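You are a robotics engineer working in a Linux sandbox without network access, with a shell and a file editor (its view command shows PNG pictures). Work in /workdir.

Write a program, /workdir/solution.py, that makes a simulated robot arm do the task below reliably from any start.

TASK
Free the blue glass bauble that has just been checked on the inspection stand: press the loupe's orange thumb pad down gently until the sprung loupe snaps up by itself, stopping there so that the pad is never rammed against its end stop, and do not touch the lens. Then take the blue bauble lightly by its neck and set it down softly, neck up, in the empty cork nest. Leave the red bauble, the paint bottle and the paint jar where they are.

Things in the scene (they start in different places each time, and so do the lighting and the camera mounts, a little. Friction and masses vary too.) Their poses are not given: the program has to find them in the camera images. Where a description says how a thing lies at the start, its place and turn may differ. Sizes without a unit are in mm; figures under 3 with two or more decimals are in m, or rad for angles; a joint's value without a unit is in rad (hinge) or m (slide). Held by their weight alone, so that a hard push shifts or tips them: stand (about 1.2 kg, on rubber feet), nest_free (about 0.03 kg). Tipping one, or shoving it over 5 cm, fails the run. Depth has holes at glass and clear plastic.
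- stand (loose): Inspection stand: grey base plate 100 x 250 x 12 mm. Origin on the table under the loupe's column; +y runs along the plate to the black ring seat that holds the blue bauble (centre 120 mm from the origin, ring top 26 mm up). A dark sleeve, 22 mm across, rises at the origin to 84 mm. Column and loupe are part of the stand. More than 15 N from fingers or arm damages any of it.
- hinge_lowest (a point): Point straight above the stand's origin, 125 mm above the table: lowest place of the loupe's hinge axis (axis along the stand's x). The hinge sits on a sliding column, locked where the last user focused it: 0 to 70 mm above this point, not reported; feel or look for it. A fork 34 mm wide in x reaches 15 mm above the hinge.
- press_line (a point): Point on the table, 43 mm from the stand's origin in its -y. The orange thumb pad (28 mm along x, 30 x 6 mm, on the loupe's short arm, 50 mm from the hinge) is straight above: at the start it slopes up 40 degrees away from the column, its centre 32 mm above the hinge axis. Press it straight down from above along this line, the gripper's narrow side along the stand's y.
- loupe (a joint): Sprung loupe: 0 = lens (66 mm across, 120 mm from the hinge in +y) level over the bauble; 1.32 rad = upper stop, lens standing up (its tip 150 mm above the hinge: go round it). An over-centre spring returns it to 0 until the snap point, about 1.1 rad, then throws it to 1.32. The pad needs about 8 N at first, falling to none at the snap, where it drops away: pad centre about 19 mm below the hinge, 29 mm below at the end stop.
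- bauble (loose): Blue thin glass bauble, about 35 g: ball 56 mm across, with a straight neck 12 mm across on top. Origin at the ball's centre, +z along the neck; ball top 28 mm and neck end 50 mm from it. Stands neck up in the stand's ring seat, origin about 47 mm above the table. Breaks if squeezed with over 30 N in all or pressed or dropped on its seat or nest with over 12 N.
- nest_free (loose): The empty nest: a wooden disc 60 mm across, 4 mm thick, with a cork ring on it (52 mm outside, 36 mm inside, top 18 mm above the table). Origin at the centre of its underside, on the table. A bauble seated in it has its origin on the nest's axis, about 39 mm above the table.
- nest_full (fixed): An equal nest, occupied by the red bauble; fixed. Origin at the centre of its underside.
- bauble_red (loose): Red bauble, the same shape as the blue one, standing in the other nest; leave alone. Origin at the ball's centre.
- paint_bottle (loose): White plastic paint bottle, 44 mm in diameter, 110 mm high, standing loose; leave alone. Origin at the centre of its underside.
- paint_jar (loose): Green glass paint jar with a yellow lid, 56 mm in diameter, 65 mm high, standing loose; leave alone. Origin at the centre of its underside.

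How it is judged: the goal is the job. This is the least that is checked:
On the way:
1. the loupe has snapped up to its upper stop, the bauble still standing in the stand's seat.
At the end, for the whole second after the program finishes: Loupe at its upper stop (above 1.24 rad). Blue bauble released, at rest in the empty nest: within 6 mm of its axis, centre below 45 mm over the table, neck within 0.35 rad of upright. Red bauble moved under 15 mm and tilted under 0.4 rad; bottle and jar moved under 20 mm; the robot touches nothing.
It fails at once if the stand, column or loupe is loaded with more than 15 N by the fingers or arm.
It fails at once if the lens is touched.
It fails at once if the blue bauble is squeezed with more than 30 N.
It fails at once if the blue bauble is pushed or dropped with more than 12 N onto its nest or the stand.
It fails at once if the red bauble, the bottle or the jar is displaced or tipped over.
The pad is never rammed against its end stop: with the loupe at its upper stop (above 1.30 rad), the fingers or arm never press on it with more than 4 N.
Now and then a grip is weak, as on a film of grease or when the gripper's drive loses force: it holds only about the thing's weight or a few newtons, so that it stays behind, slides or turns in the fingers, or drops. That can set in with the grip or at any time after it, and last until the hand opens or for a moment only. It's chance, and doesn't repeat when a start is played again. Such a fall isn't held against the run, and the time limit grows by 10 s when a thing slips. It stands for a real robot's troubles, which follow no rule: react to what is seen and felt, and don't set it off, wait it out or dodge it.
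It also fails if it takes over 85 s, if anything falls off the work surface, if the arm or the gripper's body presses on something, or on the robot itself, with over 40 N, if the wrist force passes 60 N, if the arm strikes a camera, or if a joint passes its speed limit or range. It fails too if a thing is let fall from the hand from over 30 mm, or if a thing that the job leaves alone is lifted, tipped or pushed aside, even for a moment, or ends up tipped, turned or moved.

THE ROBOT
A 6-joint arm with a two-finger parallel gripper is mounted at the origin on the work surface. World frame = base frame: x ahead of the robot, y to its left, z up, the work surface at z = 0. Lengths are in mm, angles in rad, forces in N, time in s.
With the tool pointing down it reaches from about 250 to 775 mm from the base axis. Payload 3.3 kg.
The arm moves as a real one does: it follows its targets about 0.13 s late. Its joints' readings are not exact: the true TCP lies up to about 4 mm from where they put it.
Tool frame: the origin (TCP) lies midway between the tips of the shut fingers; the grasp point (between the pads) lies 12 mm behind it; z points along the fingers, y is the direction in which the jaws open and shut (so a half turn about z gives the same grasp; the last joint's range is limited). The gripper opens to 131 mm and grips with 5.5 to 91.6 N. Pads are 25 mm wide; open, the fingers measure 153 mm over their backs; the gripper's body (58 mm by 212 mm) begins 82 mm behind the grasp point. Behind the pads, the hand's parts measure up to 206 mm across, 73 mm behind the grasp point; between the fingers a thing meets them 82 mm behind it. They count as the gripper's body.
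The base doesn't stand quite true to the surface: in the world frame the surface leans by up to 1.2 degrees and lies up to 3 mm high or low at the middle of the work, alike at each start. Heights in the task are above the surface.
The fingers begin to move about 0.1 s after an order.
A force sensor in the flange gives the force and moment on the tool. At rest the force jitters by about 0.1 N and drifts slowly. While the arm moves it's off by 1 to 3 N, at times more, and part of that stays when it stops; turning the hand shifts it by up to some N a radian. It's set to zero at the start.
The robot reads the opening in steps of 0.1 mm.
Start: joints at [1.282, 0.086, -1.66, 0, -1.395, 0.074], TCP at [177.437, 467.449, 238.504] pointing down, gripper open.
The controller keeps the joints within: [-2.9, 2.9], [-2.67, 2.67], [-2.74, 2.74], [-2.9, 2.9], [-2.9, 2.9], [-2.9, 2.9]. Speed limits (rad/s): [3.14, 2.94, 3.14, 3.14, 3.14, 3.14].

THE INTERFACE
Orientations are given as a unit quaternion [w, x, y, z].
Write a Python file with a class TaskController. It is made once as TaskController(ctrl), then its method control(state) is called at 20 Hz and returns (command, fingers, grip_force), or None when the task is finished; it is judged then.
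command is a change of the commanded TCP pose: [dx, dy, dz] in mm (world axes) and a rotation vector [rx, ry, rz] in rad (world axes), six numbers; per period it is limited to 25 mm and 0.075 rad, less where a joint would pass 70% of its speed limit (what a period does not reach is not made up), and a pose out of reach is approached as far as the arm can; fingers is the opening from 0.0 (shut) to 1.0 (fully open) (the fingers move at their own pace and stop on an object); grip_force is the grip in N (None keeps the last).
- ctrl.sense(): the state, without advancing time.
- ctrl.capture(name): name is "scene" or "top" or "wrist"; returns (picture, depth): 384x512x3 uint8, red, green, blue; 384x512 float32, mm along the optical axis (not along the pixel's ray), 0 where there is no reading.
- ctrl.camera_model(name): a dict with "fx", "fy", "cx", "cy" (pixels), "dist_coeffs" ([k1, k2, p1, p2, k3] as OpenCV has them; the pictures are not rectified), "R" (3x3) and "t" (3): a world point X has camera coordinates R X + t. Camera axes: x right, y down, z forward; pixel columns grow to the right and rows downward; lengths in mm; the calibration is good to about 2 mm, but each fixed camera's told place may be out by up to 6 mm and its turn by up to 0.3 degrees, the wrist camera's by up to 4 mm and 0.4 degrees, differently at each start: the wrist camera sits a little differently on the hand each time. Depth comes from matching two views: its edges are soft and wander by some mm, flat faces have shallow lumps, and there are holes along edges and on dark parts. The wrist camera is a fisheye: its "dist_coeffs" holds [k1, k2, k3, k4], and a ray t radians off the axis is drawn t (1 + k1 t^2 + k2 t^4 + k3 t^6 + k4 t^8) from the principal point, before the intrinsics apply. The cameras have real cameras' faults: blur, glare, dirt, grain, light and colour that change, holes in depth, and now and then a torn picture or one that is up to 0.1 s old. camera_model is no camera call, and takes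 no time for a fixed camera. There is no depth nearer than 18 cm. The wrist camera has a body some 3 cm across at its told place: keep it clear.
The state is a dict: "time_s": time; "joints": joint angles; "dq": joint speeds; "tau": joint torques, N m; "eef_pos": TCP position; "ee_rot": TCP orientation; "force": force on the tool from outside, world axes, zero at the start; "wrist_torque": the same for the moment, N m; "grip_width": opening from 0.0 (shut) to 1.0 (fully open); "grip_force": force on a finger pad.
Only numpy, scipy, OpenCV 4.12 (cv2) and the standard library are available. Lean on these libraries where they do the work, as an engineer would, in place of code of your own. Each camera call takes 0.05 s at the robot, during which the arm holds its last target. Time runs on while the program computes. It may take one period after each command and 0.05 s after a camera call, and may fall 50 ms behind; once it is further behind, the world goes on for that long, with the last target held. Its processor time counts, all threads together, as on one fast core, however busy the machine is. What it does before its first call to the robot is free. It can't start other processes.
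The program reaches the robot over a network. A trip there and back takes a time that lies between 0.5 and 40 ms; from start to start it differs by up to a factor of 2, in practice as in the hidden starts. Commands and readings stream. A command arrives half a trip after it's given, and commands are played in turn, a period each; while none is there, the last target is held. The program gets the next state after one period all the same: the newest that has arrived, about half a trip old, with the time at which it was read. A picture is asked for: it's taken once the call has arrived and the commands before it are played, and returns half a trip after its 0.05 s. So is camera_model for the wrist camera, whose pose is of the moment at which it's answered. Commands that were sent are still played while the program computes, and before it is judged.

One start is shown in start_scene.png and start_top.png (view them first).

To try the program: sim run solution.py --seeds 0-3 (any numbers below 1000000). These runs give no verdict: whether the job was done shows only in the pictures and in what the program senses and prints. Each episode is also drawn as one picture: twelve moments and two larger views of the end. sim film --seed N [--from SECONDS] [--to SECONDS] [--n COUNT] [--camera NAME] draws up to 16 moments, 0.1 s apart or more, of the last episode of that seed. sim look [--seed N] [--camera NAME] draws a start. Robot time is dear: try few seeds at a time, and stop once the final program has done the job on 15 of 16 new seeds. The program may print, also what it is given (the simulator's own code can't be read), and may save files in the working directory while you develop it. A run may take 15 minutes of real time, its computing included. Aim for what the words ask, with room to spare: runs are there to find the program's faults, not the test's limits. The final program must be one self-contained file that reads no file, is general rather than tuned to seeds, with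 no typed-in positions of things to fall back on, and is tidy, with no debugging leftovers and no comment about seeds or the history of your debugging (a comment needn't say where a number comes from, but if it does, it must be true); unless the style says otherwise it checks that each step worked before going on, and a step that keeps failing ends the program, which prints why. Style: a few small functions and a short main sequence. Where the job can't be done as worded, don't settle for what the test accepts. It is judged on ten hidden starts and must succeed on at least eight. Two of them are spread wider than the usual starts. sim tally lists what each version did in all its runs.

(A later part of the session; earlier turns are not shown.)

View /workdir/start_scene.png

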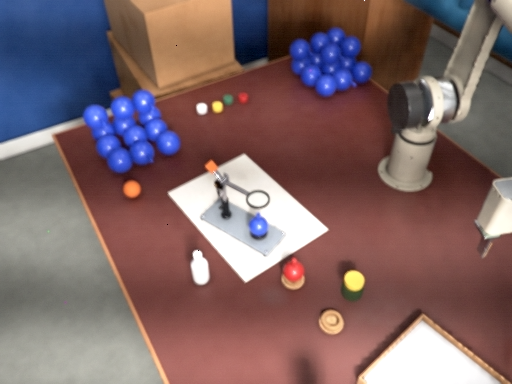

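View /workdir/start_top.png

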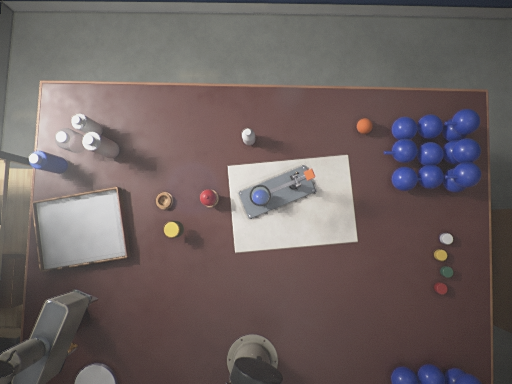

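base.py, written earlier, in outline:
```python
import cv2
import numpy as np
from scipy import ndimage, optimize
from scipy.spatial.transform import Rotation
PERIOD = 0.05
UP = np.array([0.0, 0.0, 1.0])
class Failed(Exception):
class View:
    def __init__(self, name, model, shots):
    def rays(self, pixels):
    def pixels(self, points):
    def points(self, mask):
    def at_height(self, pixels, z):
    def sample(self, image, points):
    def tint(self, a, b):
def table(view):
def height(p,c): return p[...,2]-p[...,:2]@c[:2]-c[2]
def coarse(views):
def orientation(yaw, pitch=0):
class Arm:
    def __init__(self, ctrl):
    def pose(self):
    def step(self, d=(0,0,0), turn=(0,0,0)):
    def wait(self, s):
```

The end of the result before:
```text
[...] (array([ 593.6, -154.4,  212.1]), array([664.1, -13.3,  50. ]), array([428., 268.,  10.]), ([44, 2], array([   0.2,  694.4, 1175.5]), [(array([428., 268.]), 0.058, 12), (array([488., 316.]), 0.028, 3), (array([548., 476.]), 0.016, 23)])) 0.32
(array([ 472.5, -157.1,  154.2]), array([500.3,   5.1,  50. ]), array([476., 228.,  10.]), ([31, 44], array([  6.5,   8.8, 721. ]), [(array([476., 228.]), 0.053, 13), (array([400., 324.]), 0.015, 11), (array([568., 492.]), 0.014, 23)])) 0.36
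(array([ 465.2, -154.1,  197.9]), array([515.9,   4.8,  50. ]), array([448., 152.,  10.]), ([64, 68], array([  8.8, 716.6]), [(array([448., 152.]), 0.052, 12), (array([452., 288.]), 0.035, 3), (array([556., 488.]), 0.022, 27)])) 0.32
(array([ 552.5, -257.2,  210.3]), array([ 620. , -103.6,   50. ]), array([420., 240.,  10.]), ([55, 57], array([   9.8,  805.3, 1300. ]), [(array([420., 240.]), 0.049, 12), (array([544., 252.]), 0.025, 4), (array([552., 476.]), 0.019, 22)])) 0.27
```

```bash
cd /workdir; cat > ex_tail.py <<'E'
import pickle
class TaskController:
    def __init__(s,ctrl):
        s.c=ctrl; s.a=Arm(ctrl); s.shots=[]; s.g=s.main(); s.first=True
    def look(s,n,tag,k=3):
        sh=[s.c.capture(n) for _ in range(k)]; m=s.c.camera_model(n); s.shots.append((tag,n,m,sh,s.a.state)); return View(n,m,sh)
    def control(s,st):
        try:
            if s.first: s.first=False; return next(s.g)
            return s.g.send(st)
        except StopIteration:
            pickle.dump((s.shots,s.a.log),open('/workdir/data/ex.pkl','wb')); return None
    def main(s):
        a=s.a
        pad,ball,nest,_=coarse([s.look('top','c'),s.look('scene','c')])
        ax=(ball-pad)[:2]; ax/=np.linalg.norm(ax); yaw=np.arctan2(ax[1],ax[0]); ax=np.r_[ax,0]
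        a.fingers=0.3
        yield from a.move(np.r_[nest[:2],240],np.pi/2)
        yield from a.move(np.r_[nest[:2],130]); s.look('wrist','nestA')
        yield from a.move(np.r_[nest[:2],130],-np.pi/2); s.look('wrist','nestB')
        a.fingers=0
        yield from a.move(np.r_[nest[:2],300])
        yield from a.move(np.r_[pad[:2],300],yaw-np.pi); s.look('wrist','padH')
        yield from a.move(pad+UP*55); v=s.look('wrist','pad')
        p=v.points((v.tint('g','b')>.04)&(v.tint('r','g')>.08)); p=p[np.linalg.norm(p-pad,axis=1)<35]
        pad2=np.median(p,0); print(pad,pad2,len(p))
        yield from a.move(pad2-ax*3+UP*25); s.look('wrist','pad2')
        f0=a.state['force'][2]
        for i in range(100):
            yield from a.step(-UP*0.4)
            if a.state['force'][2]-f0>4: break
        else: print('none'); return
        zc=a.state['eef_pos'][2]; print('contact',zc,a.state['time_s'])
        while a.state['eef_pos'][2]>zc-38 and a.state['force'][2]-f0<12: yield from a.step(-UP*0.6)
        for i in range(16):
            yield from a.wait(.3); s.look('wrist','p%d'%i,1); s.look('scene','p%d'%i,1)
            print(i,a.state['eef_pos'][2]-zc,a.state['force'].round(2))
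            if a.state['force'][2]-f0>12 or a.state['eef_pos'][2]<zc-57: break
            for k in range(3): yield from a.step(-UP*0.5)
        yield from a.move(np.r_[a.pose()[:2],zc-10]); s.look('wrist','after'); s.look('scene','after')
        zh=zc-44+185
        yield from a.move(np.r_[a.pose()[:2],zh])
        a.fingers=.3
        yield from a.move(np.r_[ball[:2],zh],yaw); s.look('wrist','ballH')
        yield from a.move(np.r_[ball[:2],150]); s.look('wrist','ball')
        yield from a.move(np.r_[ball[:2],110]); s.look('wrist','ball2'); s.look('scene','ball2');s.look('top','ball2')
E
cat base.py ex_tail.py > ex.py; sim run ex.py --seeds 1 --film; ls pics
```

```text
seed 1: stopped at 35.45 s: the program stopped with an error, or used up its computing time (35.45 s, 0.13 s of it while the program computed)
  peaks (forces smoothed over 0.04 s; joint_speed as a share of its limit): {'wrist_N': 11.16, 'joint_speed': 0.41}
  printed:
    Traceback (most recent call last):
      File "/workdir/ex.py", line 112, in control
        return s.g.send(st)
               ~~~~~~~~^^^^
    StopIteration
    
    During handling of the above exception, another exception occurred:
    
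    Traceback (most recent call last):
      File "/workdir/ex.py", line 114, in control
        pickle.dump((s.shots,s.a.log),open('/workdir/data/ex.pkl','wb')); return None
        ~~~~~~~~~~~^^^^^^^^^^^^^^^^^^^^^^^^^^^^^^^^^^^^^^^^^^^^^^^^^^^^^
    OSError: [Errno 27] File too large
    [551.70081562 -84.73604091 190.96155326] [553.33074396 -89.26717879 198.59974328] 202
    contact 205.85768630874313 15.675
    0 -40.0074192724378 [-8.4   5.24  2.67]
    1 -41.48843097369925 [-8.98  5.19  2.91]
    2 -43.057656195313996 [-8.93  5.87  2.3 ]
    3 -44.524166748503546 [-8.74  5.7   2.58]
    4 -46.072633839246095 [-8.32  7.28  2.42]
    5 -47.57297102825527 [-8.51  7.99  1.89]
    6 -49.06923855569292 [-8.25  7.92  1.79]
    7 -50.59285319379242 [-8.26  7.5   1.12]
    8 -52.122248805974834 [-8.19  6.96  0.38]
    9 -53.5595080370675 [-8.41  7.34  0.33]
    10 -55.0672704059337 [-8.17  7.64  0.09]
    11 -56.556115444827725 [-8.17  7.41  0.43]
    12 -58.0610492095289 [-8.14  7.43  0.52]
seed 1 drawn, picture: /workdir/pics/film_9_1.png
1 run
all_scene.png
all_top.png
all_wrist.png
d.png
film_9_1.png
o.png
```

View /workdir/pics/film_9_1.png

```bash
cd /workdir; ls -l data; sim film --seed 1 --from 15 --to 27 --n 12
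```

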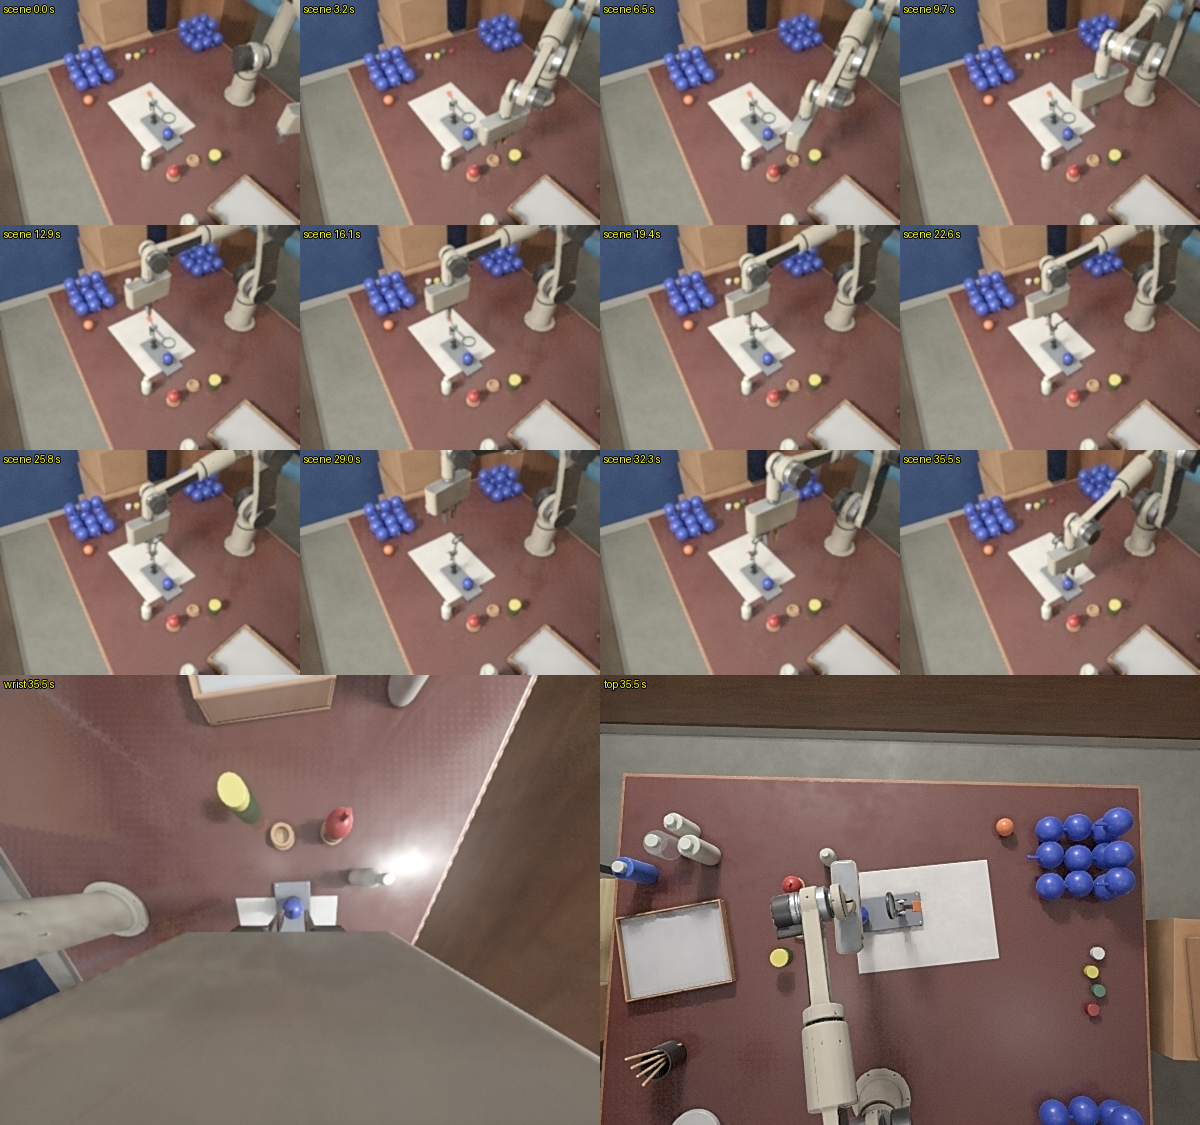

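```text
total 162336
-rw-r--r-- 1 agent agent 67108864 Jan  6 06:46 ex.pkl
-rw-r--r-- 1 agent agent 12388879 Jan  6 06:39 g0_34611.pkl
-rw-r--r-- 1 agent agent 12388879 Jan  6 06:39 g1_48388.pkl
-rw-r--r-- 1 agent agent 12388879 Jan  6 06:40 g2_390.pkl
-rw-r--r-- 1 agent agent 12388879 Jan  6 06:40 g3_42128.pkl
-rw-r--r-- 1 agent agent 12388879 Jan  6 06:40 g4_22432.pkl
-rw-r--r-- 1 agent agent 12388879 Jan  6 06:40 g5_35106.pkl
-rw-r--r-- 1 agent agent 12388879 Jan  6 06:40 g6_50484.pkl
-rw-r--r-- 1 agent agent 12388879 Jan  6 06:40 g7_26223.pkl
picture: /workdir/pics/part_0_1.png
```

```bash
cd /workdir; rm data/ex.pkl; mkdir -p data/ex; python3 - <<'E'
s=open('ex_tail.py').read()
s=s.replace("s.shots.append((tag,n,m,sh,s.a.state))","pickle.dump((m,sh,s.a.state),open(f'/workdir/data/ex/{n}_{tag}.pkl','wb'))")
s=s.replace("pickle.dump((s.shots,s.a.log),open('/workdir/data/ex.pkl','wb'))","pickle.dump(s.a.log,open('/workdir/data/ex/log.pkl','wb'))")
s=s.replace("s.look('top','ball2')","""s.look('top','ball2')
        v=s.look('wrist','ball3'); p=v.points(v.tint('b','g')>.1); p=p[np.linalg.norm(p-ball,axis=1)<55]
        r=optimize.least_squares(lambda c:np.linalg.norm(p-c,axis=1)-28,p.mean(0)-UP*15,loss='cauchy'); b=r.x; print(b,len(p))
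        yield from a.move(b+UP*34,speed=60); s.look('wrist','g0')
        a.fingers=0; a.grip=10
        yield from a.wait(1.2); s.look('wrist','g1'); print(a.state)
        yield from a.move(b+UP*74,speed=80); s.look('wrist','g2'); s.look('scene','g2'); print(a.state)
        yield from a.move(b+UP*150)
        yield from a.move(np.r_[nest[:2],200]); s.look('wrist','g3')
        yield from a.move(np.r_[nest[:2],100]); s.look('wrist','g4')
""")
open('ex_tail.py','w').write(s)
E
cat base.py ex_tail.py > ex.py; sim run ex.py --seeds 0 --film; du -sh data
```

```text
seed 0: stopped at 13.31 s: the program stopped with an error, or used up its computing time (13.31 s, 0.12 s of it while the program computed)
  peaks (forces smoothed over 0.04 s; joint_speed as a share of its limit): {'wrist_N': 2.59, 'joint_speed': 0.41}
  printed:
    numpy/_core/fromnumeric.py:3860: RuntimeWarning: Mean of empty slice.
      return _methods._mean(a, axis=axis, dtype=dtype,
    numpy/_core/_methods.py:136: RuntimeWarning: invalid value encountered in divide
      ret = um.true_divide(
    Traceback (most recent call last):
    ValueError: expected 6 finite numbers
    [ 523.99882953 -291.22399775  186.66003169] [nan nan nan] 0
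seed 0 drawn, picture: /workdir/pics/film_10_0.png
1 run
119M	data
```

```bash
cd /workdir; cat > sh.py <<'E'
from base import *
import pickle,sys
def load(n,d='ex'):
    m,sh,st=pickle.load(open(f'data/{d}/{n}.pkl','rb')); v=View(n.split('_')[0],m,sh); v.raw=np.median([s[0] for s in sh],0).astype(np.uint8); v.st=st; v.sh=sh; return v
def tile(names,box=(186,130,346,250),k=3,cols=4,d='ex'):
    T=[]
    for n in names:
        v=load(n,d); H=np.zeros(v.depth.shape); H[v.depth>0]=v.points(v.depth>0)[:,2]
        x0,y0,x1,y1=box; H=H[y0:y1,x0:x1]; ok=v.depth[y0:y1,x0:x1]>0
        lo,hi=np.percentile(H[ok],[1,99.5])
        c=cv2.applyColorMap(np.clip((H-lo)/(hi-lo)*255,0,255).astype(np.uint8),cv2.COLORMAP_TURBO); c[~ok]=0
        im=cv2.resize(np.vstack([v.raw[y0:y1,x0:x1,::-1],c]),None,fx=k,fy=k,interpolation=cv2.INTER_NEAREST)
        cv2.putText(im,n,(4,14),0,.5,(0,255,255)); T.append(im)
    while len(T)%cols: T.append(T[0]*0)
    cv2.imwrite('pics/t.png',np.vstack([np.hstack(T[i:i+cols]) for i in range(0,len(T),cols)]))
if __name__=='__main__': tile(sys.argv[1:])
E
python3 sh.py wrist_nestA wrist_nestB wrist_padH wrist_pad
```

View /workdir/pics/t.png

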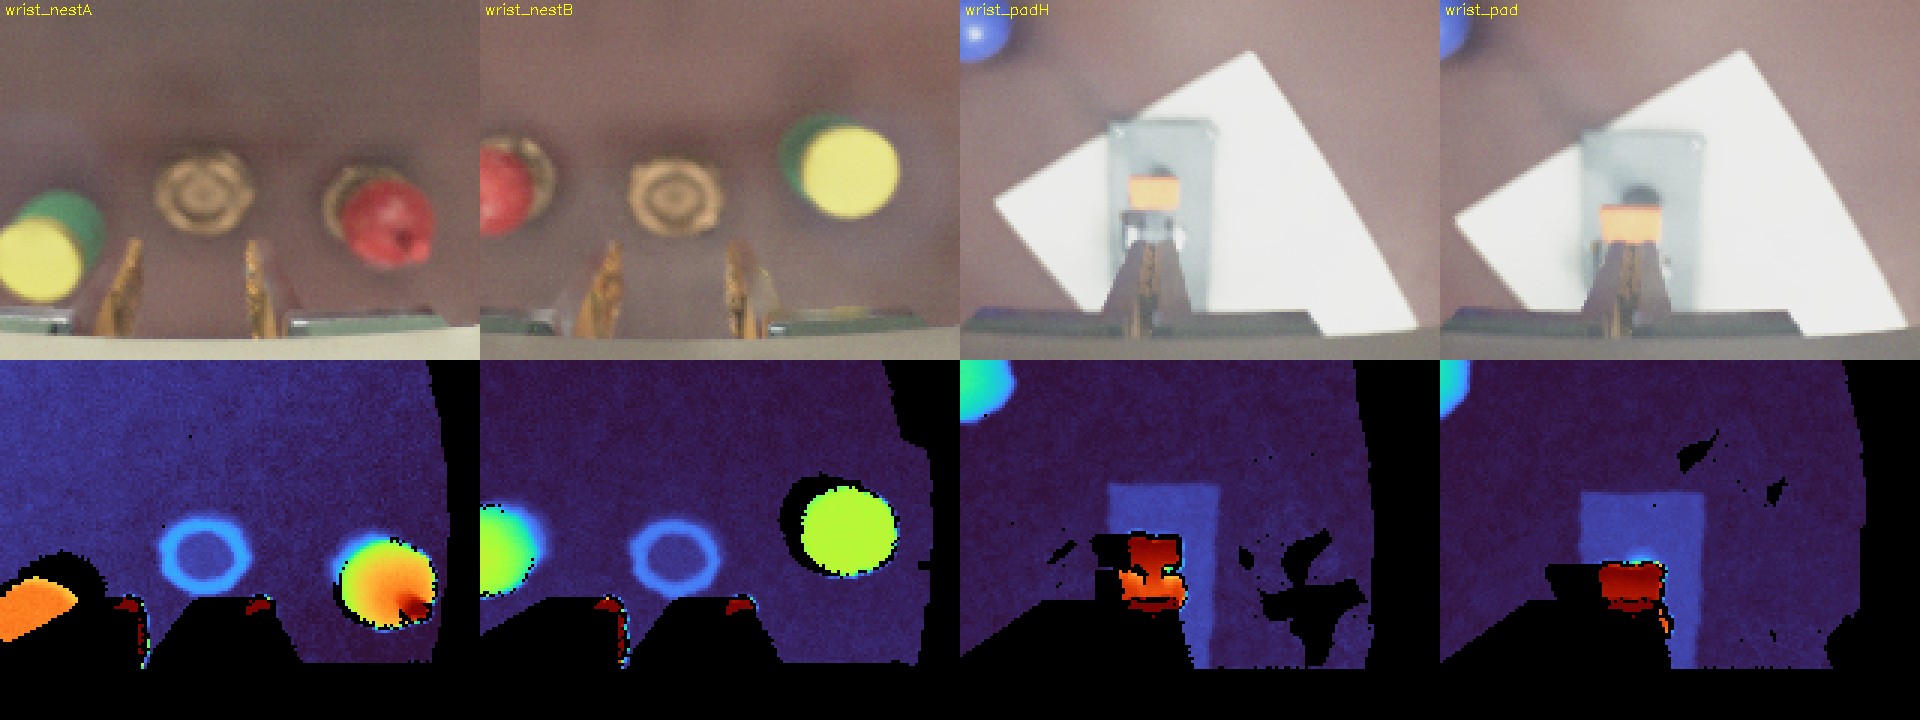

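```bash
cd /workdir; sed -i "s/p=v.points((v.tint('g','b')>.04)&(v.tint('r','g')>.08)); p=p\[np.linalg.norm(p-pad,axis=1)<35\]/p=v.points(v.tint('r','b')>.08); p=p[np.linalg.norm(p-pad,axis=1)<35]/; s/a.move(pad+UP\*55)/a.move(pad+UP*65+ax*20)/" ex_tail.py; cat base.py ex_tail.py > ex.py; sim run ex.py --seeds 0 --film;  python3 sh.py wrist_pad wrist_pad2 wrist_p0 wrist_p6 wrist_p8 wrist_p9 wrist_p11 wrist_after; cp pics/t.png pics/t1.png; python3 sh.py wrist_ballH wrist_ball wrist_ball2 wrist_g0 wrist_g1 wrist_g2 wrist_g3 wrist_g4
```

View /workdir/pics/t1.png

View /workdir/pics/t.png

```text
seed 0: ran (46.88 s, 0.19 s of it while the program computed)
  peaks (forces smoothed over 0.04 s; joint_speed as a share of its limit): {'wrist_N': 13.36, 'joint_speed': 0.41}
  printed:
    [ 523.99882953 -291.22399775  186.66003169] [ 524.85338941 -294.18395093  198.20841567] 218
    contact 203.90569436007425 16.9417
    0 -39.921331064691884 [ -4.52 -17.62   2.32]
    1 -41.31969162607086 [ -5.32 -18.29   2.97]
    2 -42.90298681306473 [ -4.57 -17.5    2.87]
    3 -44.394914662810294 [ -4.41 -16.89   2.89]
    4 -45.963842728715406 [ -3.43 -16.2    2.15]
    5 -47.46059991254944 [ -3.56 -16.1    1.96]
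    6 -48.97223642739161 [ -3.8  -16.15   1.51]
    7 -50.46894624077319 [ -3.59 -16.04   0.93]
    8 -52.005267406999195 [ -4.15 -16.08   0.32]
    9 -53.450098595178446 [ -3.58 -15.94   0.18]
    10 -54.95162396269325 [ -3.85 -16.24   0.55]
    11 -56.42297441374339 [ -3.84 -16.62   0.39]
    12 -57.93434500605517 [ -3.77 -16.21   0.11]
    [ 597.12461107 -156.35467271   46.43883324] 709
    {'time_s': 39.4583, 'joints': array([-1.96216986e-01,  4.94646634e-01, -1.50039315e+00,  2.68148430e-04,
           -1.14626050e+00, -1.31229193e+00]), 'dq': array([ 8.21420599e-05,  7.14550986e-04,  5.41882489e-05, -7.70589901e-04,
           -1.71352955e-04,  4.91094113e-04]), 'tau': array([ -8.43092915, -20.1682597 ,  11.0150381 ,   0.48659002,
             1.9691588 ,  -0.35101829]), 'eef_pos': array([ 597.39510583, -156.34327988,   81.10762361]), 'ee_rot': array([1.10568444e-05, 8.48325163e-01, 5.29475572e-01, 1.90199935e-04]), 'force': array([0.64447112, 0.56742205, 1.79352068]), 'wrist_torque': array([ 0.00106705,  0.02169163, -0.0130397 ]), 'grip_force': 9.975497424602509, 'grip_width': 0.08815368196371398}
    {'time_s': 40.825, 'joints': array([-1.96641214e-01,  4.56356409e-01, -1.46546596e+00,  2.57677199e-04,
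           -1.22034092e+00, -1.31226435e+00]), 'dq': array([ 8.17593874e-04, -2.27849298e-05, -1.36991793e-03, -3.14428423e-04,
            1.26742828e-03,  4.20067288e-04]), 'tau': array([ -3.32616835, -46.63801335,  25.45414772,  -0.2638589 ,
            -1.92056153,  -0.057736  ]), 'eef_pos': array([ 596.77016716, -156.48625151,  119.97537176]), 'ee_rot': array([-2.83574971e-04,  8.48438936e-01,  5.29293185e-01, -1.25029098e-04]), 'force': array([ 0.71544079,  0.359231  , -0.73263129]), 'wrist_torque': array([ 0.00300891, -0.02948843,  0.00043995]), 'grip_force': 9.966701120138168, 'grip_width': 0.08815368196371398}
seed 0 drawn, picture: /workdir/pics/film_11_0.png
1 run
```

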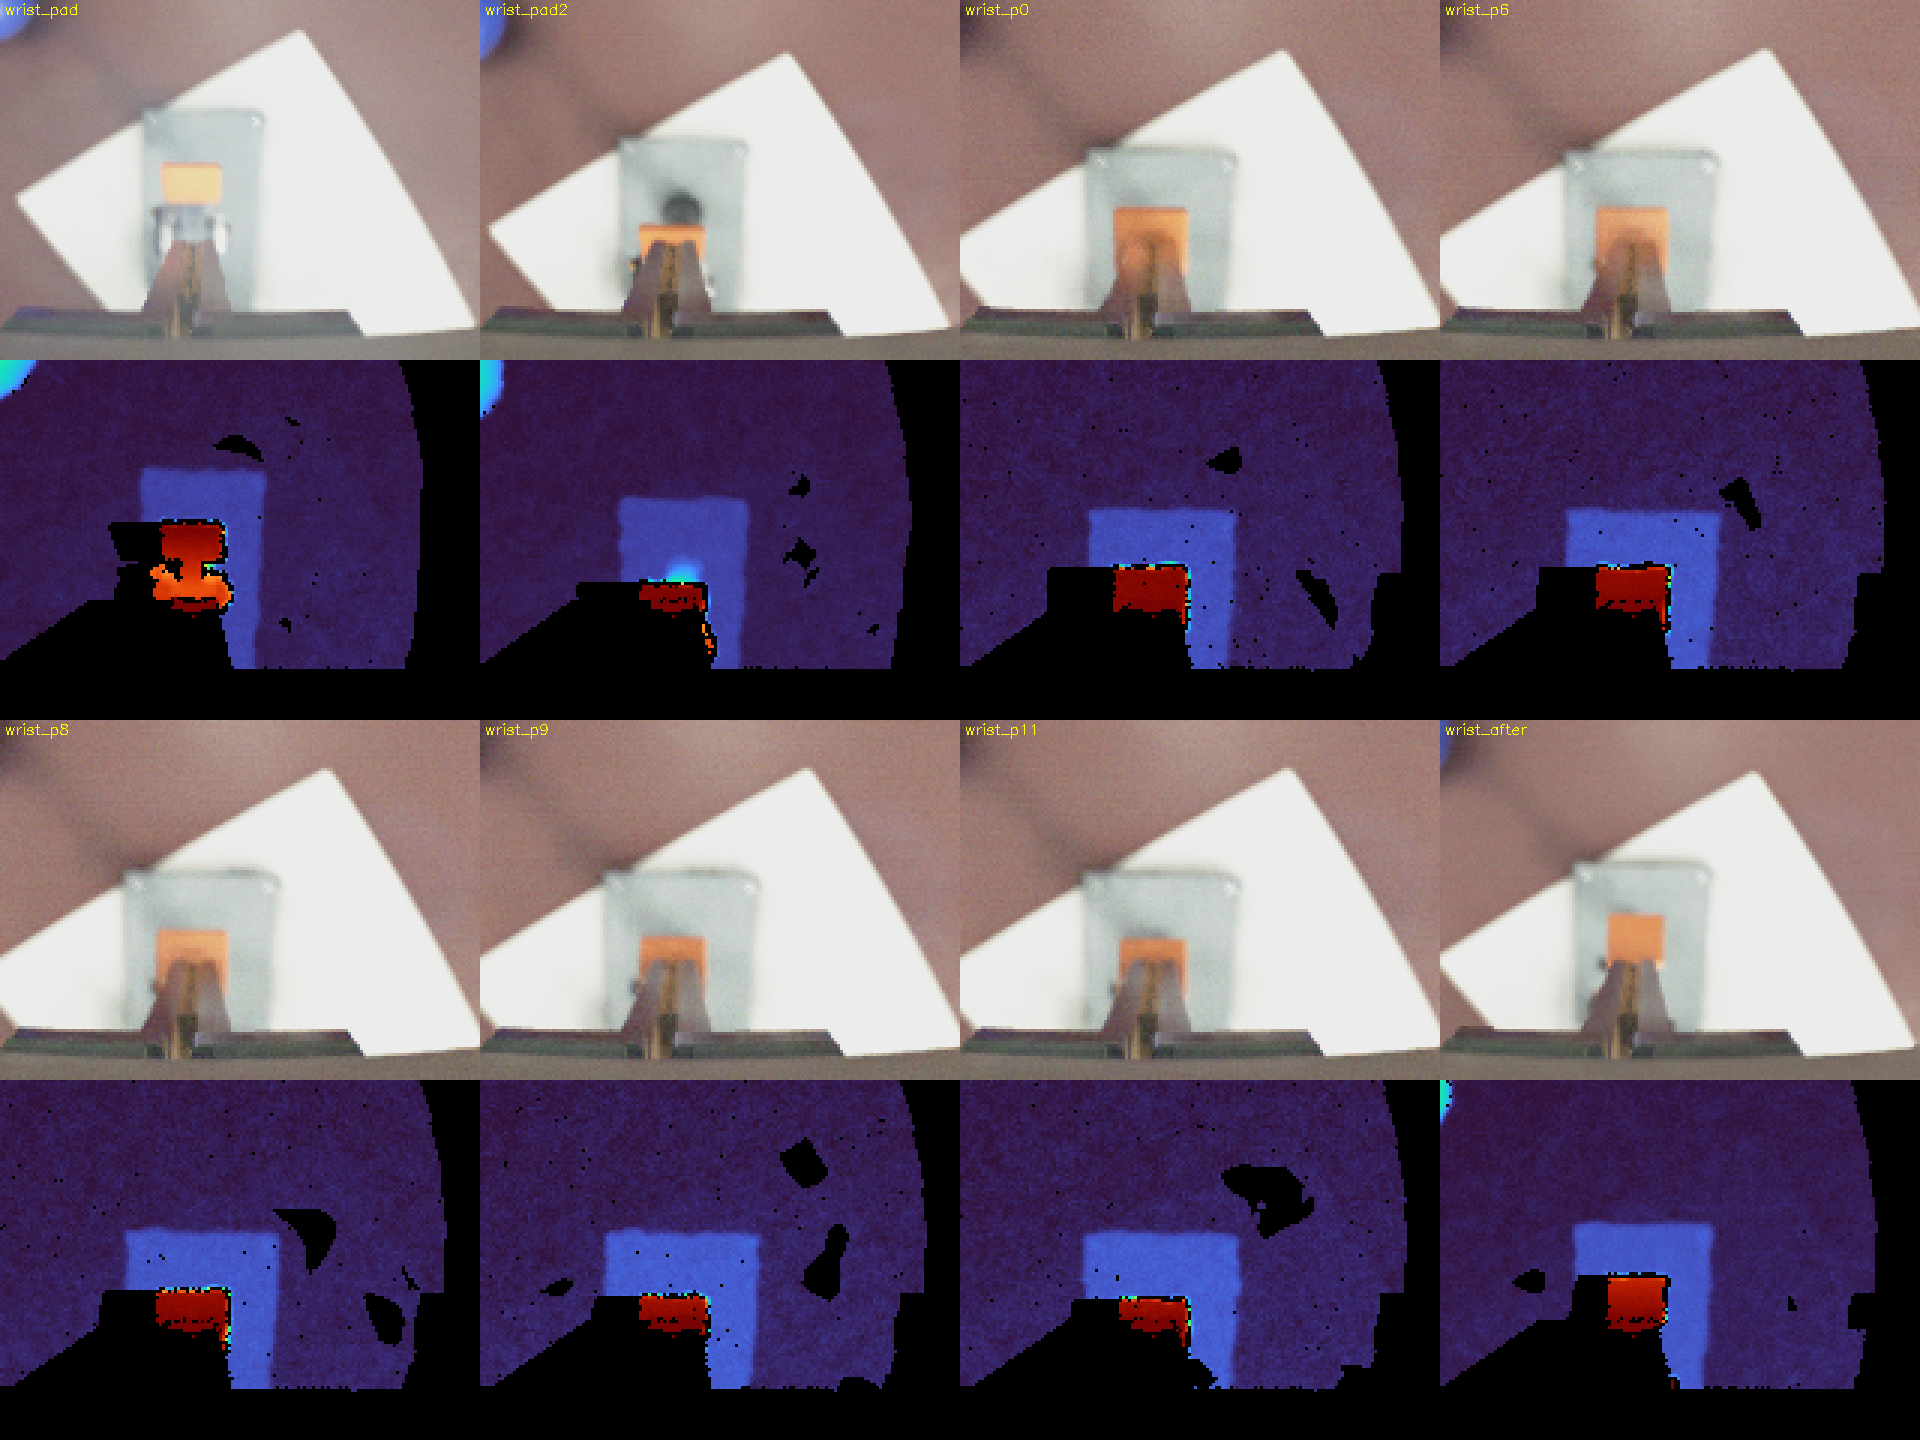

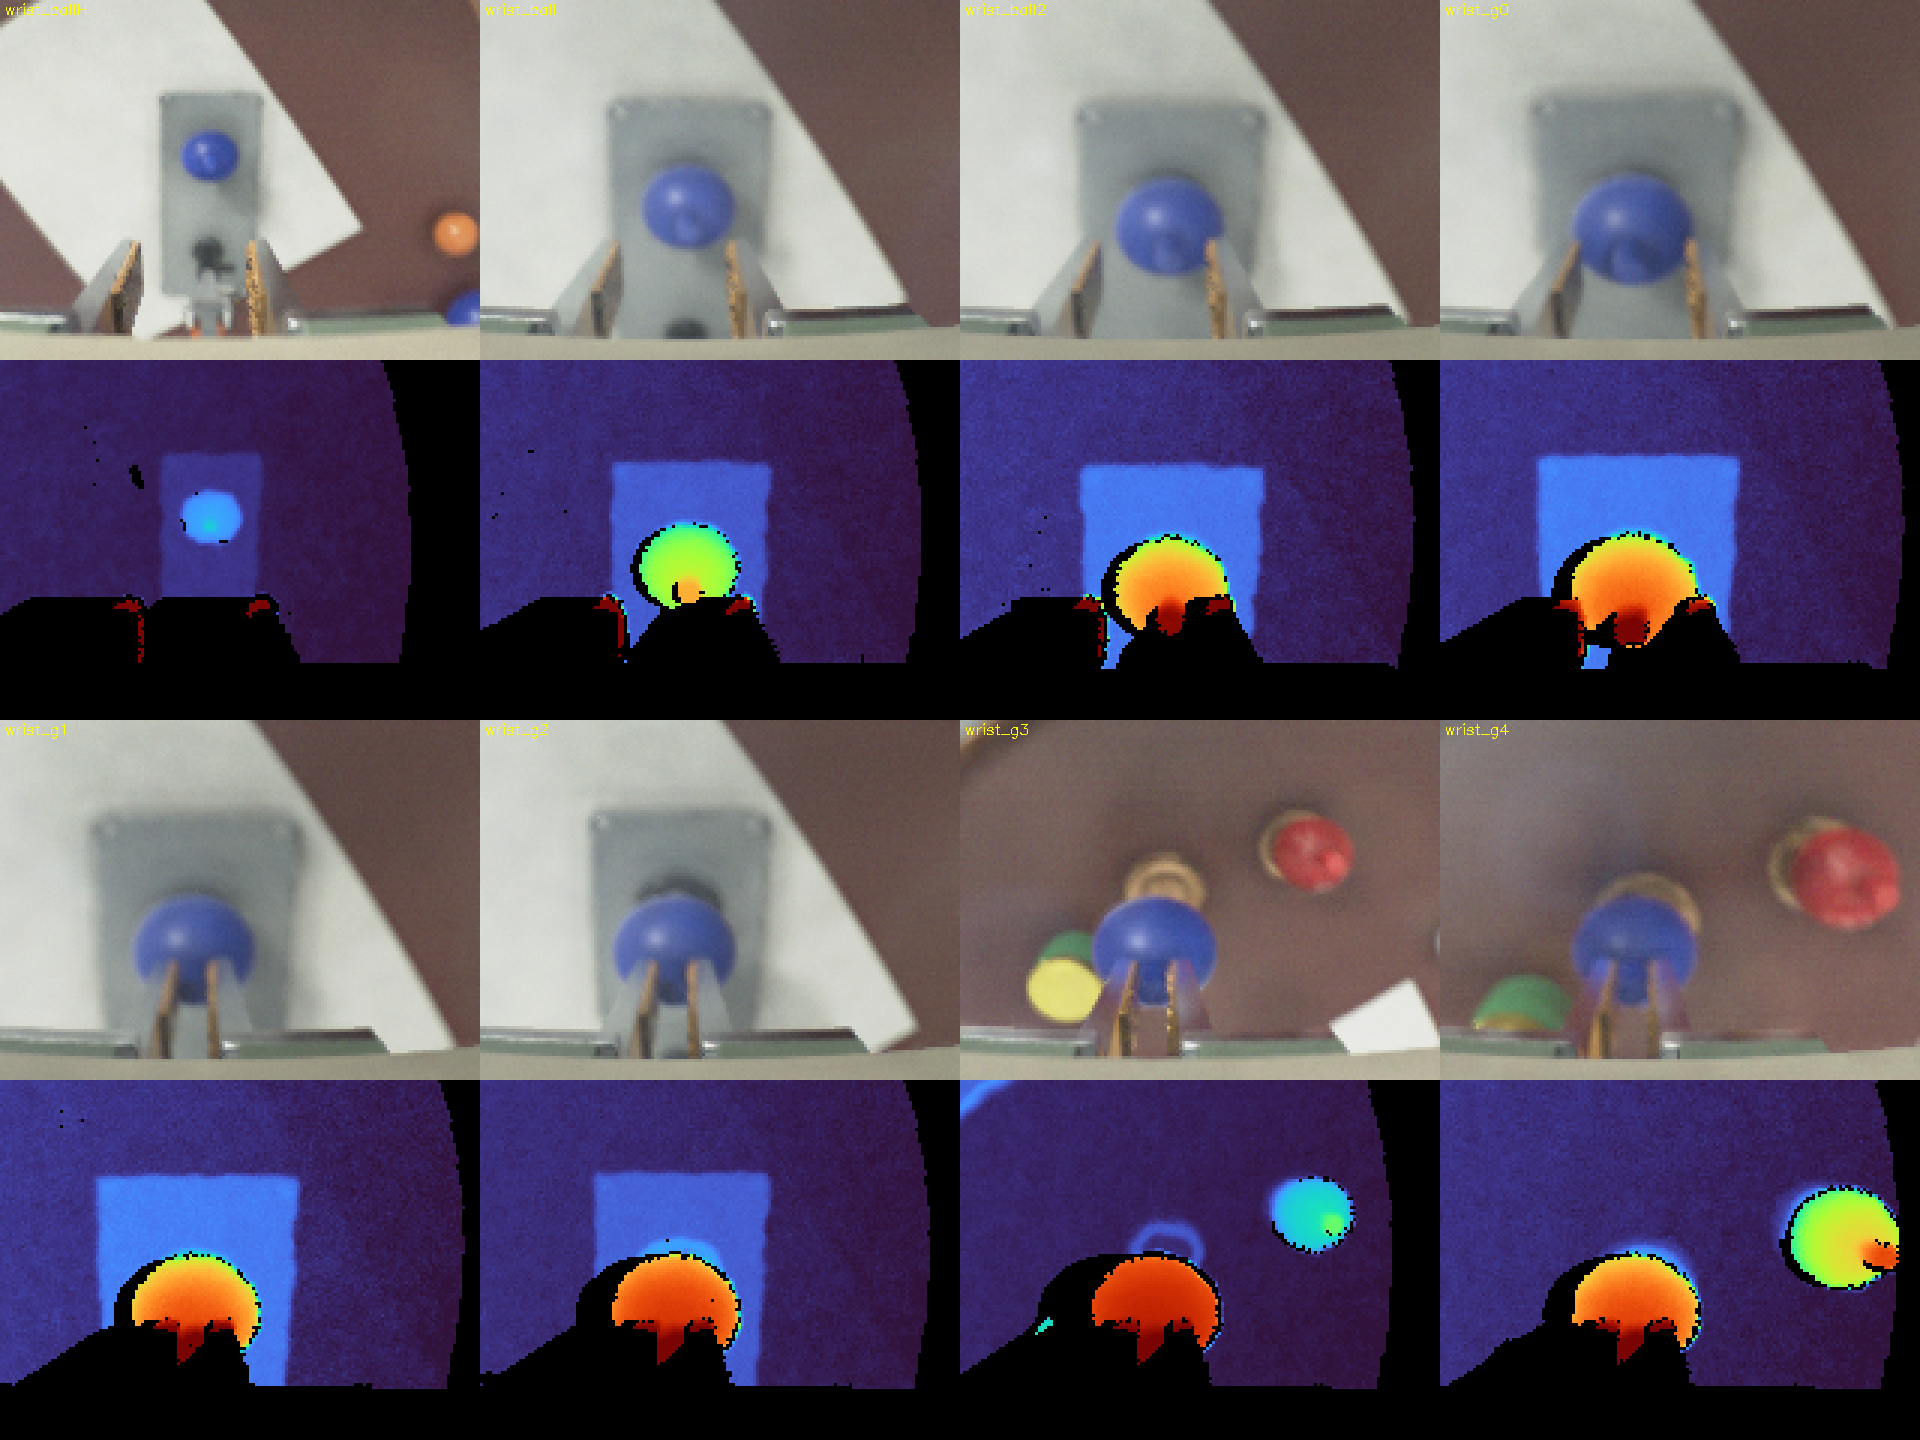

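```bash
cd /workdir; cat > an.py <<'E'
from sh import *
np.set_printoptions(precision=2,suppress=True,linewidth=200)
log=pickle.load(open('data/ex/log.pkl','rb'))
for st,c in log[::2]:
    if 14.5<st['time_s']<21 : print(round(st['time_s'],2),st['eef_pos'],st['force'],st['wrist_torque'],c[2].round(2))
print()
for st,c in log[::8]:
    if not 14.5<st['time_s']<21 : print(round(st['time_s'],2),st['eef_pos'],st['force'],round(st['grip_width']*131,1),round(st['grip_force'],1))
for n in ['pad','pad2']+['p%d'%i for i in range(13)]+['after']:
    v=load('wrist_'+n); R=Rotation.from_quat(v.st['ee_rot'],scalar_first=True).as_matrix()
    p=v.points(v.tint('r','b')>.08); q=(p-v.st['eef_pos'])@R
    k=(abs(q[:,1])<8)&(q[:,0]>13)&(q[:,0]<45)&(abs(q[:,2])<90)&(q[:,2]>-8)
    print(n,v.st['eef_pos'],k.sum(),np.median(q[k],0),np.median(p[k],0))
E
python3 an.py
```

```text
14.54 [ 523.71 -296.32  222.61] [ -4.01 -16.22   0.33] [-0.56  0.13 -0.14] -0.4
14.64 [ 523.7  -296.32  222.07] [ -4.05 -16.45  -0.19] [-0.58  0.14 -0.15] -0.4
14.74 [ 523.58 -296.24  221.33] [ -4.03 -16.25  -0.29] [-0.55  0.14 -0.16] -0.4
14.84 [ 523.55 -296.22  220.7 ] [ -4.09 -16.3   -0.07] [-0.56  0.13 -0.13] -0.4
14.94 [ 523.54 -296.28  220.09] [ -4.04 -16.55   0.09] [-0.54  0.13 -0.14] -0.4
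15.04 [ 523.45 -296.44  219.23] [ -4.35 -16.3    0.05] [-0.56  0.13 -0.15] -0.4
15.14 [ 523.38 -296.46  218.11] [ -4.52 -16.02   0.1 ] [-0.56  0.15 -0.13] -0.4
15.24 [ 523.34 -296.47  217.14] [ -3.6  -16.04   0.16] [-0.56  0.15 -0.14] -0.4
15.34 [ 523.34 -296.46  216.28] [ -4.21 -16.38  -0.05] [-0.56  0.12 -0.14] -0.4
15.44 [ 523.35 -296.47  215.5 ] [ -4.04 -16.39   0.27] [-0.55  0.13 -0.15] -0.4
15.54 [ 523.36 -296.44  214.69] [ -4.11 -16.55   0.19] [-0.58  0.14 -0.15] -0.4
15.64 [ 523.37 -296.44  213.88] [ -3.43 -16.57   0.09] [-0.53  0.13 -0.13] -0.4
15.74 [ 523.34 -296.46  213.06] [ -3.3  -16.23   0.32] [-0.56  0.14 -0.15] -0.4
15.84 [ 523.36 -296.46  212.29] [ -3.87 -15.96  -0.05] [-0.56  0.14 -0.15] -0.4
15.94 [ 523.35 -296.47  211.48] [ -3.93 -15.78   0.06] [-0.56  0.14 -0.15] -0.4
16.04 [ 523.36 -296.44  210.67] [ -3.76 -16.55   0.3 ] [-0.57  0.12 -0.14] -0.4
16.14 [ 523.34 -296.45  209.84] [ -3.73 -16.08   0.17] [-0.55  0.13 -0.15] -0.4
16.24 [ 523.35 -296.45  209.08] [ -3.96 -16.43   0.34] [-0.55  0.14 -0.12] -0.4
16.34 [ 523.34 -296.45  208.27] [ -3.9  -16.53   0.2 ] [-0.58  0.14 -0.13] -0.4
16.44 [ 523.34 -296.46  207.46] [ -4.4  -16.62   0.07] [-0.56  0.13 -0.12] -0.4
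16.54 [ 523.35 -296.46  206.65] [ -4.   -16.28   0.09] [-0.56  0.12 -0.13] -0.4
16.64 [ 523.35 -296.45  205.87] [ -4.01 -15.94   0.32] [-0.57  0.12 -0.15] -0.4
16.74 [ 523.34 -296.45  205.07] [ -3.95 -16.19   0.18] [-0.55  0.13 -0.13] -0.4
16.84 [ 523.35 -296.46  204.29] [ -3.59 -16.14   1.22] [-0.58  0.15 -0.17] -0.4
16.94 [ 523.43 -296.51  203.91] [ -5.19 -16.64   4.52] [-0.64  0.39 -0.14] -0.6
17.04 [ 523.46 -296.61  203.49] [ -7.1  -19.01   7.68] [-1.12  0.82 -0.15] -0.6
17.14 [ 523.48 -296.73  202.99] [ -8.98 -21.22  10.65] [-1.82  1.36 -0.15] -0.6
17.24 [ 523.52 -296.94  202.15] [ -8.88 -22.11  10.71] [-1.92  1.33 -0.14] -0.6
17.34 [ 523.66 -297.12  200.87] [ -8.25 -22.53   9.69] [-2.02  1.18 -0.14] -0.6
17.44 [ 523.79 -297.18  199.58] [ -7.61 -22.42   8.68] [-1.95  0.99 -0.14] -0.6
17.54 [ 523.98 -296.89  198.09] [ -1.93 -13.29   1.85] [-0.14 -0.17 -0.14] -0.6
17.64 [ 523.82 -296.57  196.04] [ -3.05 -16.74   3.41] [-0.75  0.05 -0.13] -0.6
17.74 [ 523.59 -296.46  194.49] [ -4.22 -16.96   3.99] [-0.73  0.1  -0.13] -0.6
17.84 [ 523.45 -296.41  193.22] [ -3.82 -16.46   4.1 ] [-0.73  0.14 -0.12] -0.6
17.94 [ 523.41 -296.36  192.  ] [ -3.95 -16.77   4.24] [-0.75  0.17 -0.12] -0.6
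18.04 [ 523.35 -296.35  190.75] [ -3.94 -16.94   4.21] [-0.77  0.18 -0.14] -0.6
18.14 [ 523.34 -296.34  189.54] [ -4.46 -17.14   4.33] [-0.75  0.22 -0.13] -0.6
18.24 [ 523.34 -296.33  188.32] [ -4.75 -17.55   3.53] [-0.77  0.24 -0.12] -0.6
18.34 [ 523.33 -296.34  187.11] [ -4.34 -17.54   4.05] [-0.81  0.27 -0.12] -0.6
18.44 [ 523.36 -296.35  185.92] [ -4.53 -17.08   4.1 ] [-0.81  0.27 -0.13] -0.6
18.54 [ 523.35 -296.35  184.71] [ -4.52 -17.2    4.4 ] [-0.82  0.27 -0.14] -0.6
18.64 [ 523.36 -296.36  183.51] [ -4.96 -17.12   4.05] [-0.81  0.28 -0.13] -0.6
18.74 [ 523.35 -296.37  182.32] [ -4.74 -17.47   4.13] [-0.84  0.3  -0.14] -0.6
18.84 [ 523.36 -296.37  181.13] [ -4.93 -17.1    3.41] [-0.84  0.29 -0.13] -0.6
18.94 [ 523.34 -296.36  179.91] [ -4.16 -17.71   3.93] [-0.87  0.3  -0.14] -0.6
19.04 [ 523.35 -296.39  178.73] [ -4.71 -17.84   3.6 ] [-0.87  0.3  -0.14] -0.6
19.14 [ 523.36 -296.36  177.51] [ -4.87 -17.81   3.6 ] [-0.86  0.3  -0.14] -0.6
19.24 [ 523.29 -296.51  176.31] [ -5.22 -17.29   3.7 ] [-0.91  0.32 -0.13] -0.6
19.34 [ 523.26 -296.53  175.1 ] [ -4.93 -17.72   2.85] [-0.89  0.34 -0.12] -0.6
19.44 [ 523.26 -296.51  173.89] [ -4.82 -17.43   3.13] [-0.91  0.34 -0.15] -0.6
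19.54 [ 523.28 -296.53  172.71] [ -4.58 -17.88   3.56] [-0.89  0.32 -0.13] -0.6
19.64 [ 523.28 -296.53  171.51] [ -4.72 -17.08   3.43] [-0.91  0.34 -0.13] -0.6
19.74 [ 523.27 -296.54  170.31] [ -5.12 -17.87   3.33] [-0.92  0.34 -0.14] -0.6
19.84 [ 523.27 -296.53  169.09] [ -4.87 -17.84   2.68] [-0.93  0.33 -0.15] -0.6
19.94 [ 523.27 -296.51  167.9 ] [ -4.87 -17.75   2.81] [-0.91  0.35 -0.12] -0.6
20.04 [ 523.27 -296.53  166.71] [ -5.   -17.7    2.94] [-0.91  0.34 -0.14] -0.6
20.14 [ 523.25 -296.52  165.49] [ -4.86 -18.17   2.69] [-0.92  0.35 -0.11] 0
20.24 [ 523.21 -296.52  164.38] [ -4.78 -17.84   2.42] [-0.92  0.29 -0.12] 0
20.34 [ 523.22 -296.51  164.01] [ -4.46 -18.19   2.4 ] [-0.95  0.31 -0.13] 0
20.44 [ 523.23 -296.5   163.98] [ -4.52 -17.62   2.32] [-0.9   0.33 -0.13] -0.5
20.65 [ 523.36 -296.43  164.02] [ -4.86 -17.55   2.51] [-0.83  0.39 -0.15] -0.5
20.75 [ 523.48 -296.29  163.49] [ -5.15 -17.9    2.59] [-0.92  0.41 -0.13] 0
20.85 [ 523.47 -296.31  162.8 ] [ -5.07 -18.43   3.23] [-0.98  0.38 -0.16] 0
20.95 [ 523.46 -296.29  162.6 ] [ -5.06 -18.02   3.01] [-0.98  0.38 -0.13] 0

0.0 [177.34 467.25 238.09] [0. 0. 0.] 131.0 0.0
0.92 [198.72 455.89 239.38] [-1.47  0.2  -1.28] 71.1 0.0
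1.32 [287.96 402.03 239.92] [-3.47  0.22 -1.04] 39.4 0.0
1.72 [405.3  334.28 241.43] [-1.34  1.99 -0.2 ] 39.4 0.0
2.12 [488.55 285.15 241.57] [-3.07 -0.39  0.78] 39.4 0.0
2.52 [503.56 276.38 240.87] [-3.37  0.14 -0.26] 39.4 0.0
2.92 [506.55 277.58 211.83] [-1.63  0.29  1.37] 39.4 0.0
3.32 [504.22 275.72 131.1 ] [-2.96 -0.55  0.08] 39.4 0.0
3.88 [504.37 275.84 129.55] [-2.97  0.05  0.01] 39.4 0.0
4.28 [504.26 275.77 129.39] [-1.77  0.09  0.56] 39.4 0.0
4.67 [504.19 275.72 129.28] [ 0.16 -0.57 -0.16] 39.4 0.0
5.08 [504.07 275.63 129.14] [ 3.31 -2.07 -0.95] 39.4 0.0
5.47 [503.92 275.55 128.95] [ 5.7  -4.45  0.26] 39.4 0.0
5.88 [503.78 275.44 128.73] [ 7.18 -9.4   0.77] 39.4 0.0
6.28 [503.61 275.33 128.46] [  4.75 -12.53   0.33] 39.4 0.0
6.67 [503.47 275.25 128.2 ] [  3.41 -15.13   0.6 ] 39.4 0.0
7.08 [503.36 275.21 128.01] [  1.14 -16.05   0.63] 39.4 0.0
7.47 [503.31 275.17 127.89] [  0.2  -16.32  -0.07] 39.4 0.0
7.88 [503.56 275.31 129.04] [  0.19 -16.03  -0.3 ] 39.4 0.0
8.44 [502.37 274.81 173.14] [ -1.27 -17.22  -1.17] 0.6 0.0
8.84 [504.93 276.42 287.23] [ -0.66 -16.33   0.81] 0.5 0.0
9.24 [503.66 275.62 299.85] [ -0.29 -16.48  -0.31] 0.5 0.0
9.64 [504.07 260.12 300.44] [  1.36 -16.94   0.54] 0.5 0.0
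10.04 [506.79 182.55 300.58] [ -0.71 -14.63  -0.55] 0.5 0.0
10.44 [511.06  61.62 300.87] [ -2.32 -14.2    0.23] 0.5 0.0
10.84 [514.08 -75.54 301.47] [ -3.   -17.79  -1.64] 0.5 0.0
11.24 [ 519.87 -197.05  301.57] [ -3.47 -15.76  -0.15] 0.5 0.0
11.64 [ 523.   -273.34  301.17] [ -3.89 -17.5    1.63] 0.5 0.0
12.04 [ 524.23 -289.92  300.32] [ -3.83 -16.14  -0.07] 0.5 0.0
12.61 [ 525.92 -289.98  292.79] [ -4.51 -16.12   1.82] 0.5 0.0
13.01 [ 532.03 -274.4   251.64] [ -3.41 -16.85   0.34] 0.5 0.0
13.57 [ 532.98 -274.9   249.02] [ -3.45 -15.7    0.61] 0.5 0.0
13.97 [ 523.06 -295.74  222.66] [ -4.87 -16.34   0.61] 0.5 0.0
21.16 [ 523.46 -296.29  162.59] [ -5.25 -18.27   2.74] 0.5 1.3
21.56 [ 523.45 -296.27  161.  ] [ -4.57 -17.5    2.87] 0.5 1.3
22.07 [ 523.45 -296.26  159.53] [ -4.42 -16.9    2.69] 0.5 1.3
22.58 [ 523.43 -296.24  157.97] [ -3.6  -16.18   2.2 ] 0.5 1.0
23.09 [ 523.45 -296.23  156.69] [ -3.4  -15.93   1.97] 0.5 0.8
23.61 [ 523.48 -296.24  155.5 ] [ -3.46 -15.91   1.37] 0.5 0.6
24.12 [ 523.52 -296.27  154.49] [ -3.81 -15.65   1.54] 0.5 0.5
24.62 [ 523.53 -296.27  153.33] [ -3.66 -16.27   1.22] 0.5 0.3
25.14 [ 523.44 -296.26  151.9 ] [ -4.14 -16.5    0.36] 0.5 0.0
25.65 [ 523.43 -296.22  150.47] [ -3.79 -16.28   0.26] 0.5 0.0
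26.05 [ 523.38 -296.21  148.95] [ -3.85 -16.24   0.55] 0.5 0.0
26.56 [ 523.37 -296.21  147.48] [ -3.99 -15.81   0.11] 0.5 0.0
27.07 [ 523.36 -296.2   146.03] [ -3.89 -16.21  -0.06] 0.5 0.0
27.58 [ 520.97 -295.02  156.75] [ -4.11 -15.38  -1.51] 0.5 0.0
27.98 [ 523.52 -296.63  194.  ] [ -4.34 -16.46  -0.38] 0.5 0.0
28.71 [ 521.95 -295.85  206.16] [ -3.96 -15.67  -2.17] 0.5 0.0
29.11 [ 524.31 -297.    321.4 ] [ -3.19 -15.36   2.1 ] 0.5 0.0
29.51 [ 522.85 -296.29  345.45] [ -4.18 -15.86  -0.31] 0.5 0.0
29.91 [ 523.82 -295.27  344.86] [ -3.36 -16.14  -0.76] 37.6 0.0
30.31 [ 528.49 -286.83  344.84] [ -1.84 -16.65   0.14] 39.4 0.0
30.71 [ 536.49 -271.57  344.84] [ -0.78 -16.31   0.14] 39.4 0.0
31.11 [ 546.56 -250.69  344.85] [  3.36 -15.55  -0.35] 39.4 0.0
31.51 [ 557.11 -226.35  344.86] [  5.05 -10.92   1.21] 39.4 0.0
31.91 [ 568.81 -201.79  344.85] [ 6.5  -7.38 -0.83] 39.4 0.0
32.31 [ 579.56 -179.46  344.8 ] [ 6.62 -4.5  -1.6 ] 39.4 0.0
32.71 [ 588.13 -161.63  344.8 ] [ 3.41 -1.38  0.41] 39.4 0.0
33.11 [ 593.55 -150.29  344.73] [1.7  0.1  0.22] 39.4 0.0
33.51 [ 595.33 -146.71  344.77] [0.41 0.08 0.3 ] 39.4 0.0
34.08 [ 595.24 -146.67  344.41] [0.   0.13 2.04] 39.4 0.0
34.48 [ 595.79 -146.75  256.44] [0.94 0.45 0.8 ] 39.4 0.0
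34.88 [ 593.79 -146.39  156.45] [ 0.11  1.68 -0.56] 39.4 0.0
35.44 [ 595.   -146.62  150.43] [ 0.47 -0.33  0.19] 39.4 0.0
35.84 [ 593.64 -146.36  116.3 ] [ 0.8   1.19 -1.19] 39.4 0.0
36.24 [ 594.14 -146.44  108.49] [ 0.78 -0.14  0.59] 39.4 0.0
37.29 [ 596.92 -147.07  103.94] [0.85 0.13 0.41] 39.4 0.0
37.69 [ 596.97 -155.43   82.75] [ 0.53 -0.33  0.07] 39.4 0.0
38.09 [ 597.33 -156.49   81.11] [0.75 0.2  0.29] 39.4 0.0
38.66 [ 597.36 -156.48   81.12] [0.27 0.45 1.82] 11.5 10.0
39.06 [ 597.36 -156.47   81.12] [0.55 0.16 1.63] 11.5 10.0
39.46 [ 597.4  -156.34   81.11] [0.64 0.57 1.79] 11.5 10.0
40.02 [ 594.14 -155.96   86.03] [-0.11  0.66 -1.98] 11.5 10.0
40.42 [ 597.27 -156.57  117.58] [ 0.39  0.25 -0.13] 11.5 10.0
40.83 [ 596.77 -156.49  119.98] [ 0.72  0.36 -0.73] 11.5 10.0
41.55 [ 597.37 -156.61  171.02] [ 0.12 -0.64  1.08] 11.5 10.0
41.95 [ 597.28 -156.57  197.16] [ 0.94 -0.38 -0.59] 11.5 10.0
42.35 [ 593.6  -142.2   196.66] [ 1.32 -1.42 -1.21] 11.5 10.0
42.75 [576.08 -58.7  197.84] [ 0.67 -0.5  -1.  ] 11.5 10.0
43.15 [548.42  68.96 199.01] [ 1.45  0.59 -1.17] 11.5 10.0
43.55 [520.13 193.04 200.46] [ 0.41  0.71 -1.43] 11.5 10.0
43.95 [505.26 267.39 200.61] [0.2  0.57 0.07] 11.5 10.0
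44.35 [504.12 275.99 199.65] [ 0.42 -0.25 -0.76] 11.5 10.0
44.92 [506.31 277.69 152.87] [ 0.95  2.12 -0.03] 11.5 10.0
45.32 [504.81 276.77 101.11] [ 0.71  0.42 -0.48] 11.5 10.0
pad [ 532.81 -274.4   251.63] 120 [23.16  0.27 51.81] [ 522.47 -295.05  199.84]
pad2 [ 523.44 -296.22  222.63] 0 [nan nan nan] [nan nan nan]
p0 [ 523.23 -296.5   163.98] 100 [17.97  0.28 -0.54] [ 515.44 -312.6   164.51]
p1 [ 523.45 -296.29  162.59] 100 [17.61  0.24 -0.06] [ 515.96 -312.29  162.64]
p2 [ 523.45 -296.27  161.  ] 108 [17.38 -0.37  0.95] [ 516.17 -312.39  160.04]
p3 [ 523.46 -296.27  159.51] 106 [18.05 -0.87  2.41] [ 516.2  -312.59  157.09]
p4 [ 523.44 -296.23  157.94] 95 [17.53 -0.93  4.05] [ 516.66 -311.92  153.88]
p5 [ 523.42 -296.2   156.45] 88 [17.05 -0.51  5.51] [ 516.69 -311.27  150.92]
p6 [ 523.44 -296.22  154.93] 74 [16.45 -0.01  7.54] [ 516.28 -310.33  147.39]
p7 [ 523.41 -296.2   153.44] 69 [16.12 -0.08  9.11] [ 516.33 -310.5   144.32]
p8 [ 523.35 -296.19  151.9 ] 51 [15.37  0.96 10.53] [ 516.14 -309.02  141.36]
p9 [ 523.39 -296.21  150.46] 0 [nan nan nan] [nan nan nan]
p10 [ 523.38 -296.21  148.95] 0 [nan nan nan] [nan nan nan]
p11 [ 523.39 -296.21  147.48] 0 [nan nan nan] [nan nan nan]
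p12 [ 523.4  -296.21  145.97] 0 [nan nan nan] [nan nan nan]
after [ 523.23 -296.48  194.01] 0 [nan nan nan] [nan nan nan]
numpy/_core/fromnumeric.py:3860: RuntimeWarning: Mean of empty slice.
  return _methods._mean(a, axis=axis, dtype=dtype,
numpy/_core/_methods.py:136: RuntimeWarning: invalid value encountered in divide
  ret = um.true_divide(
```

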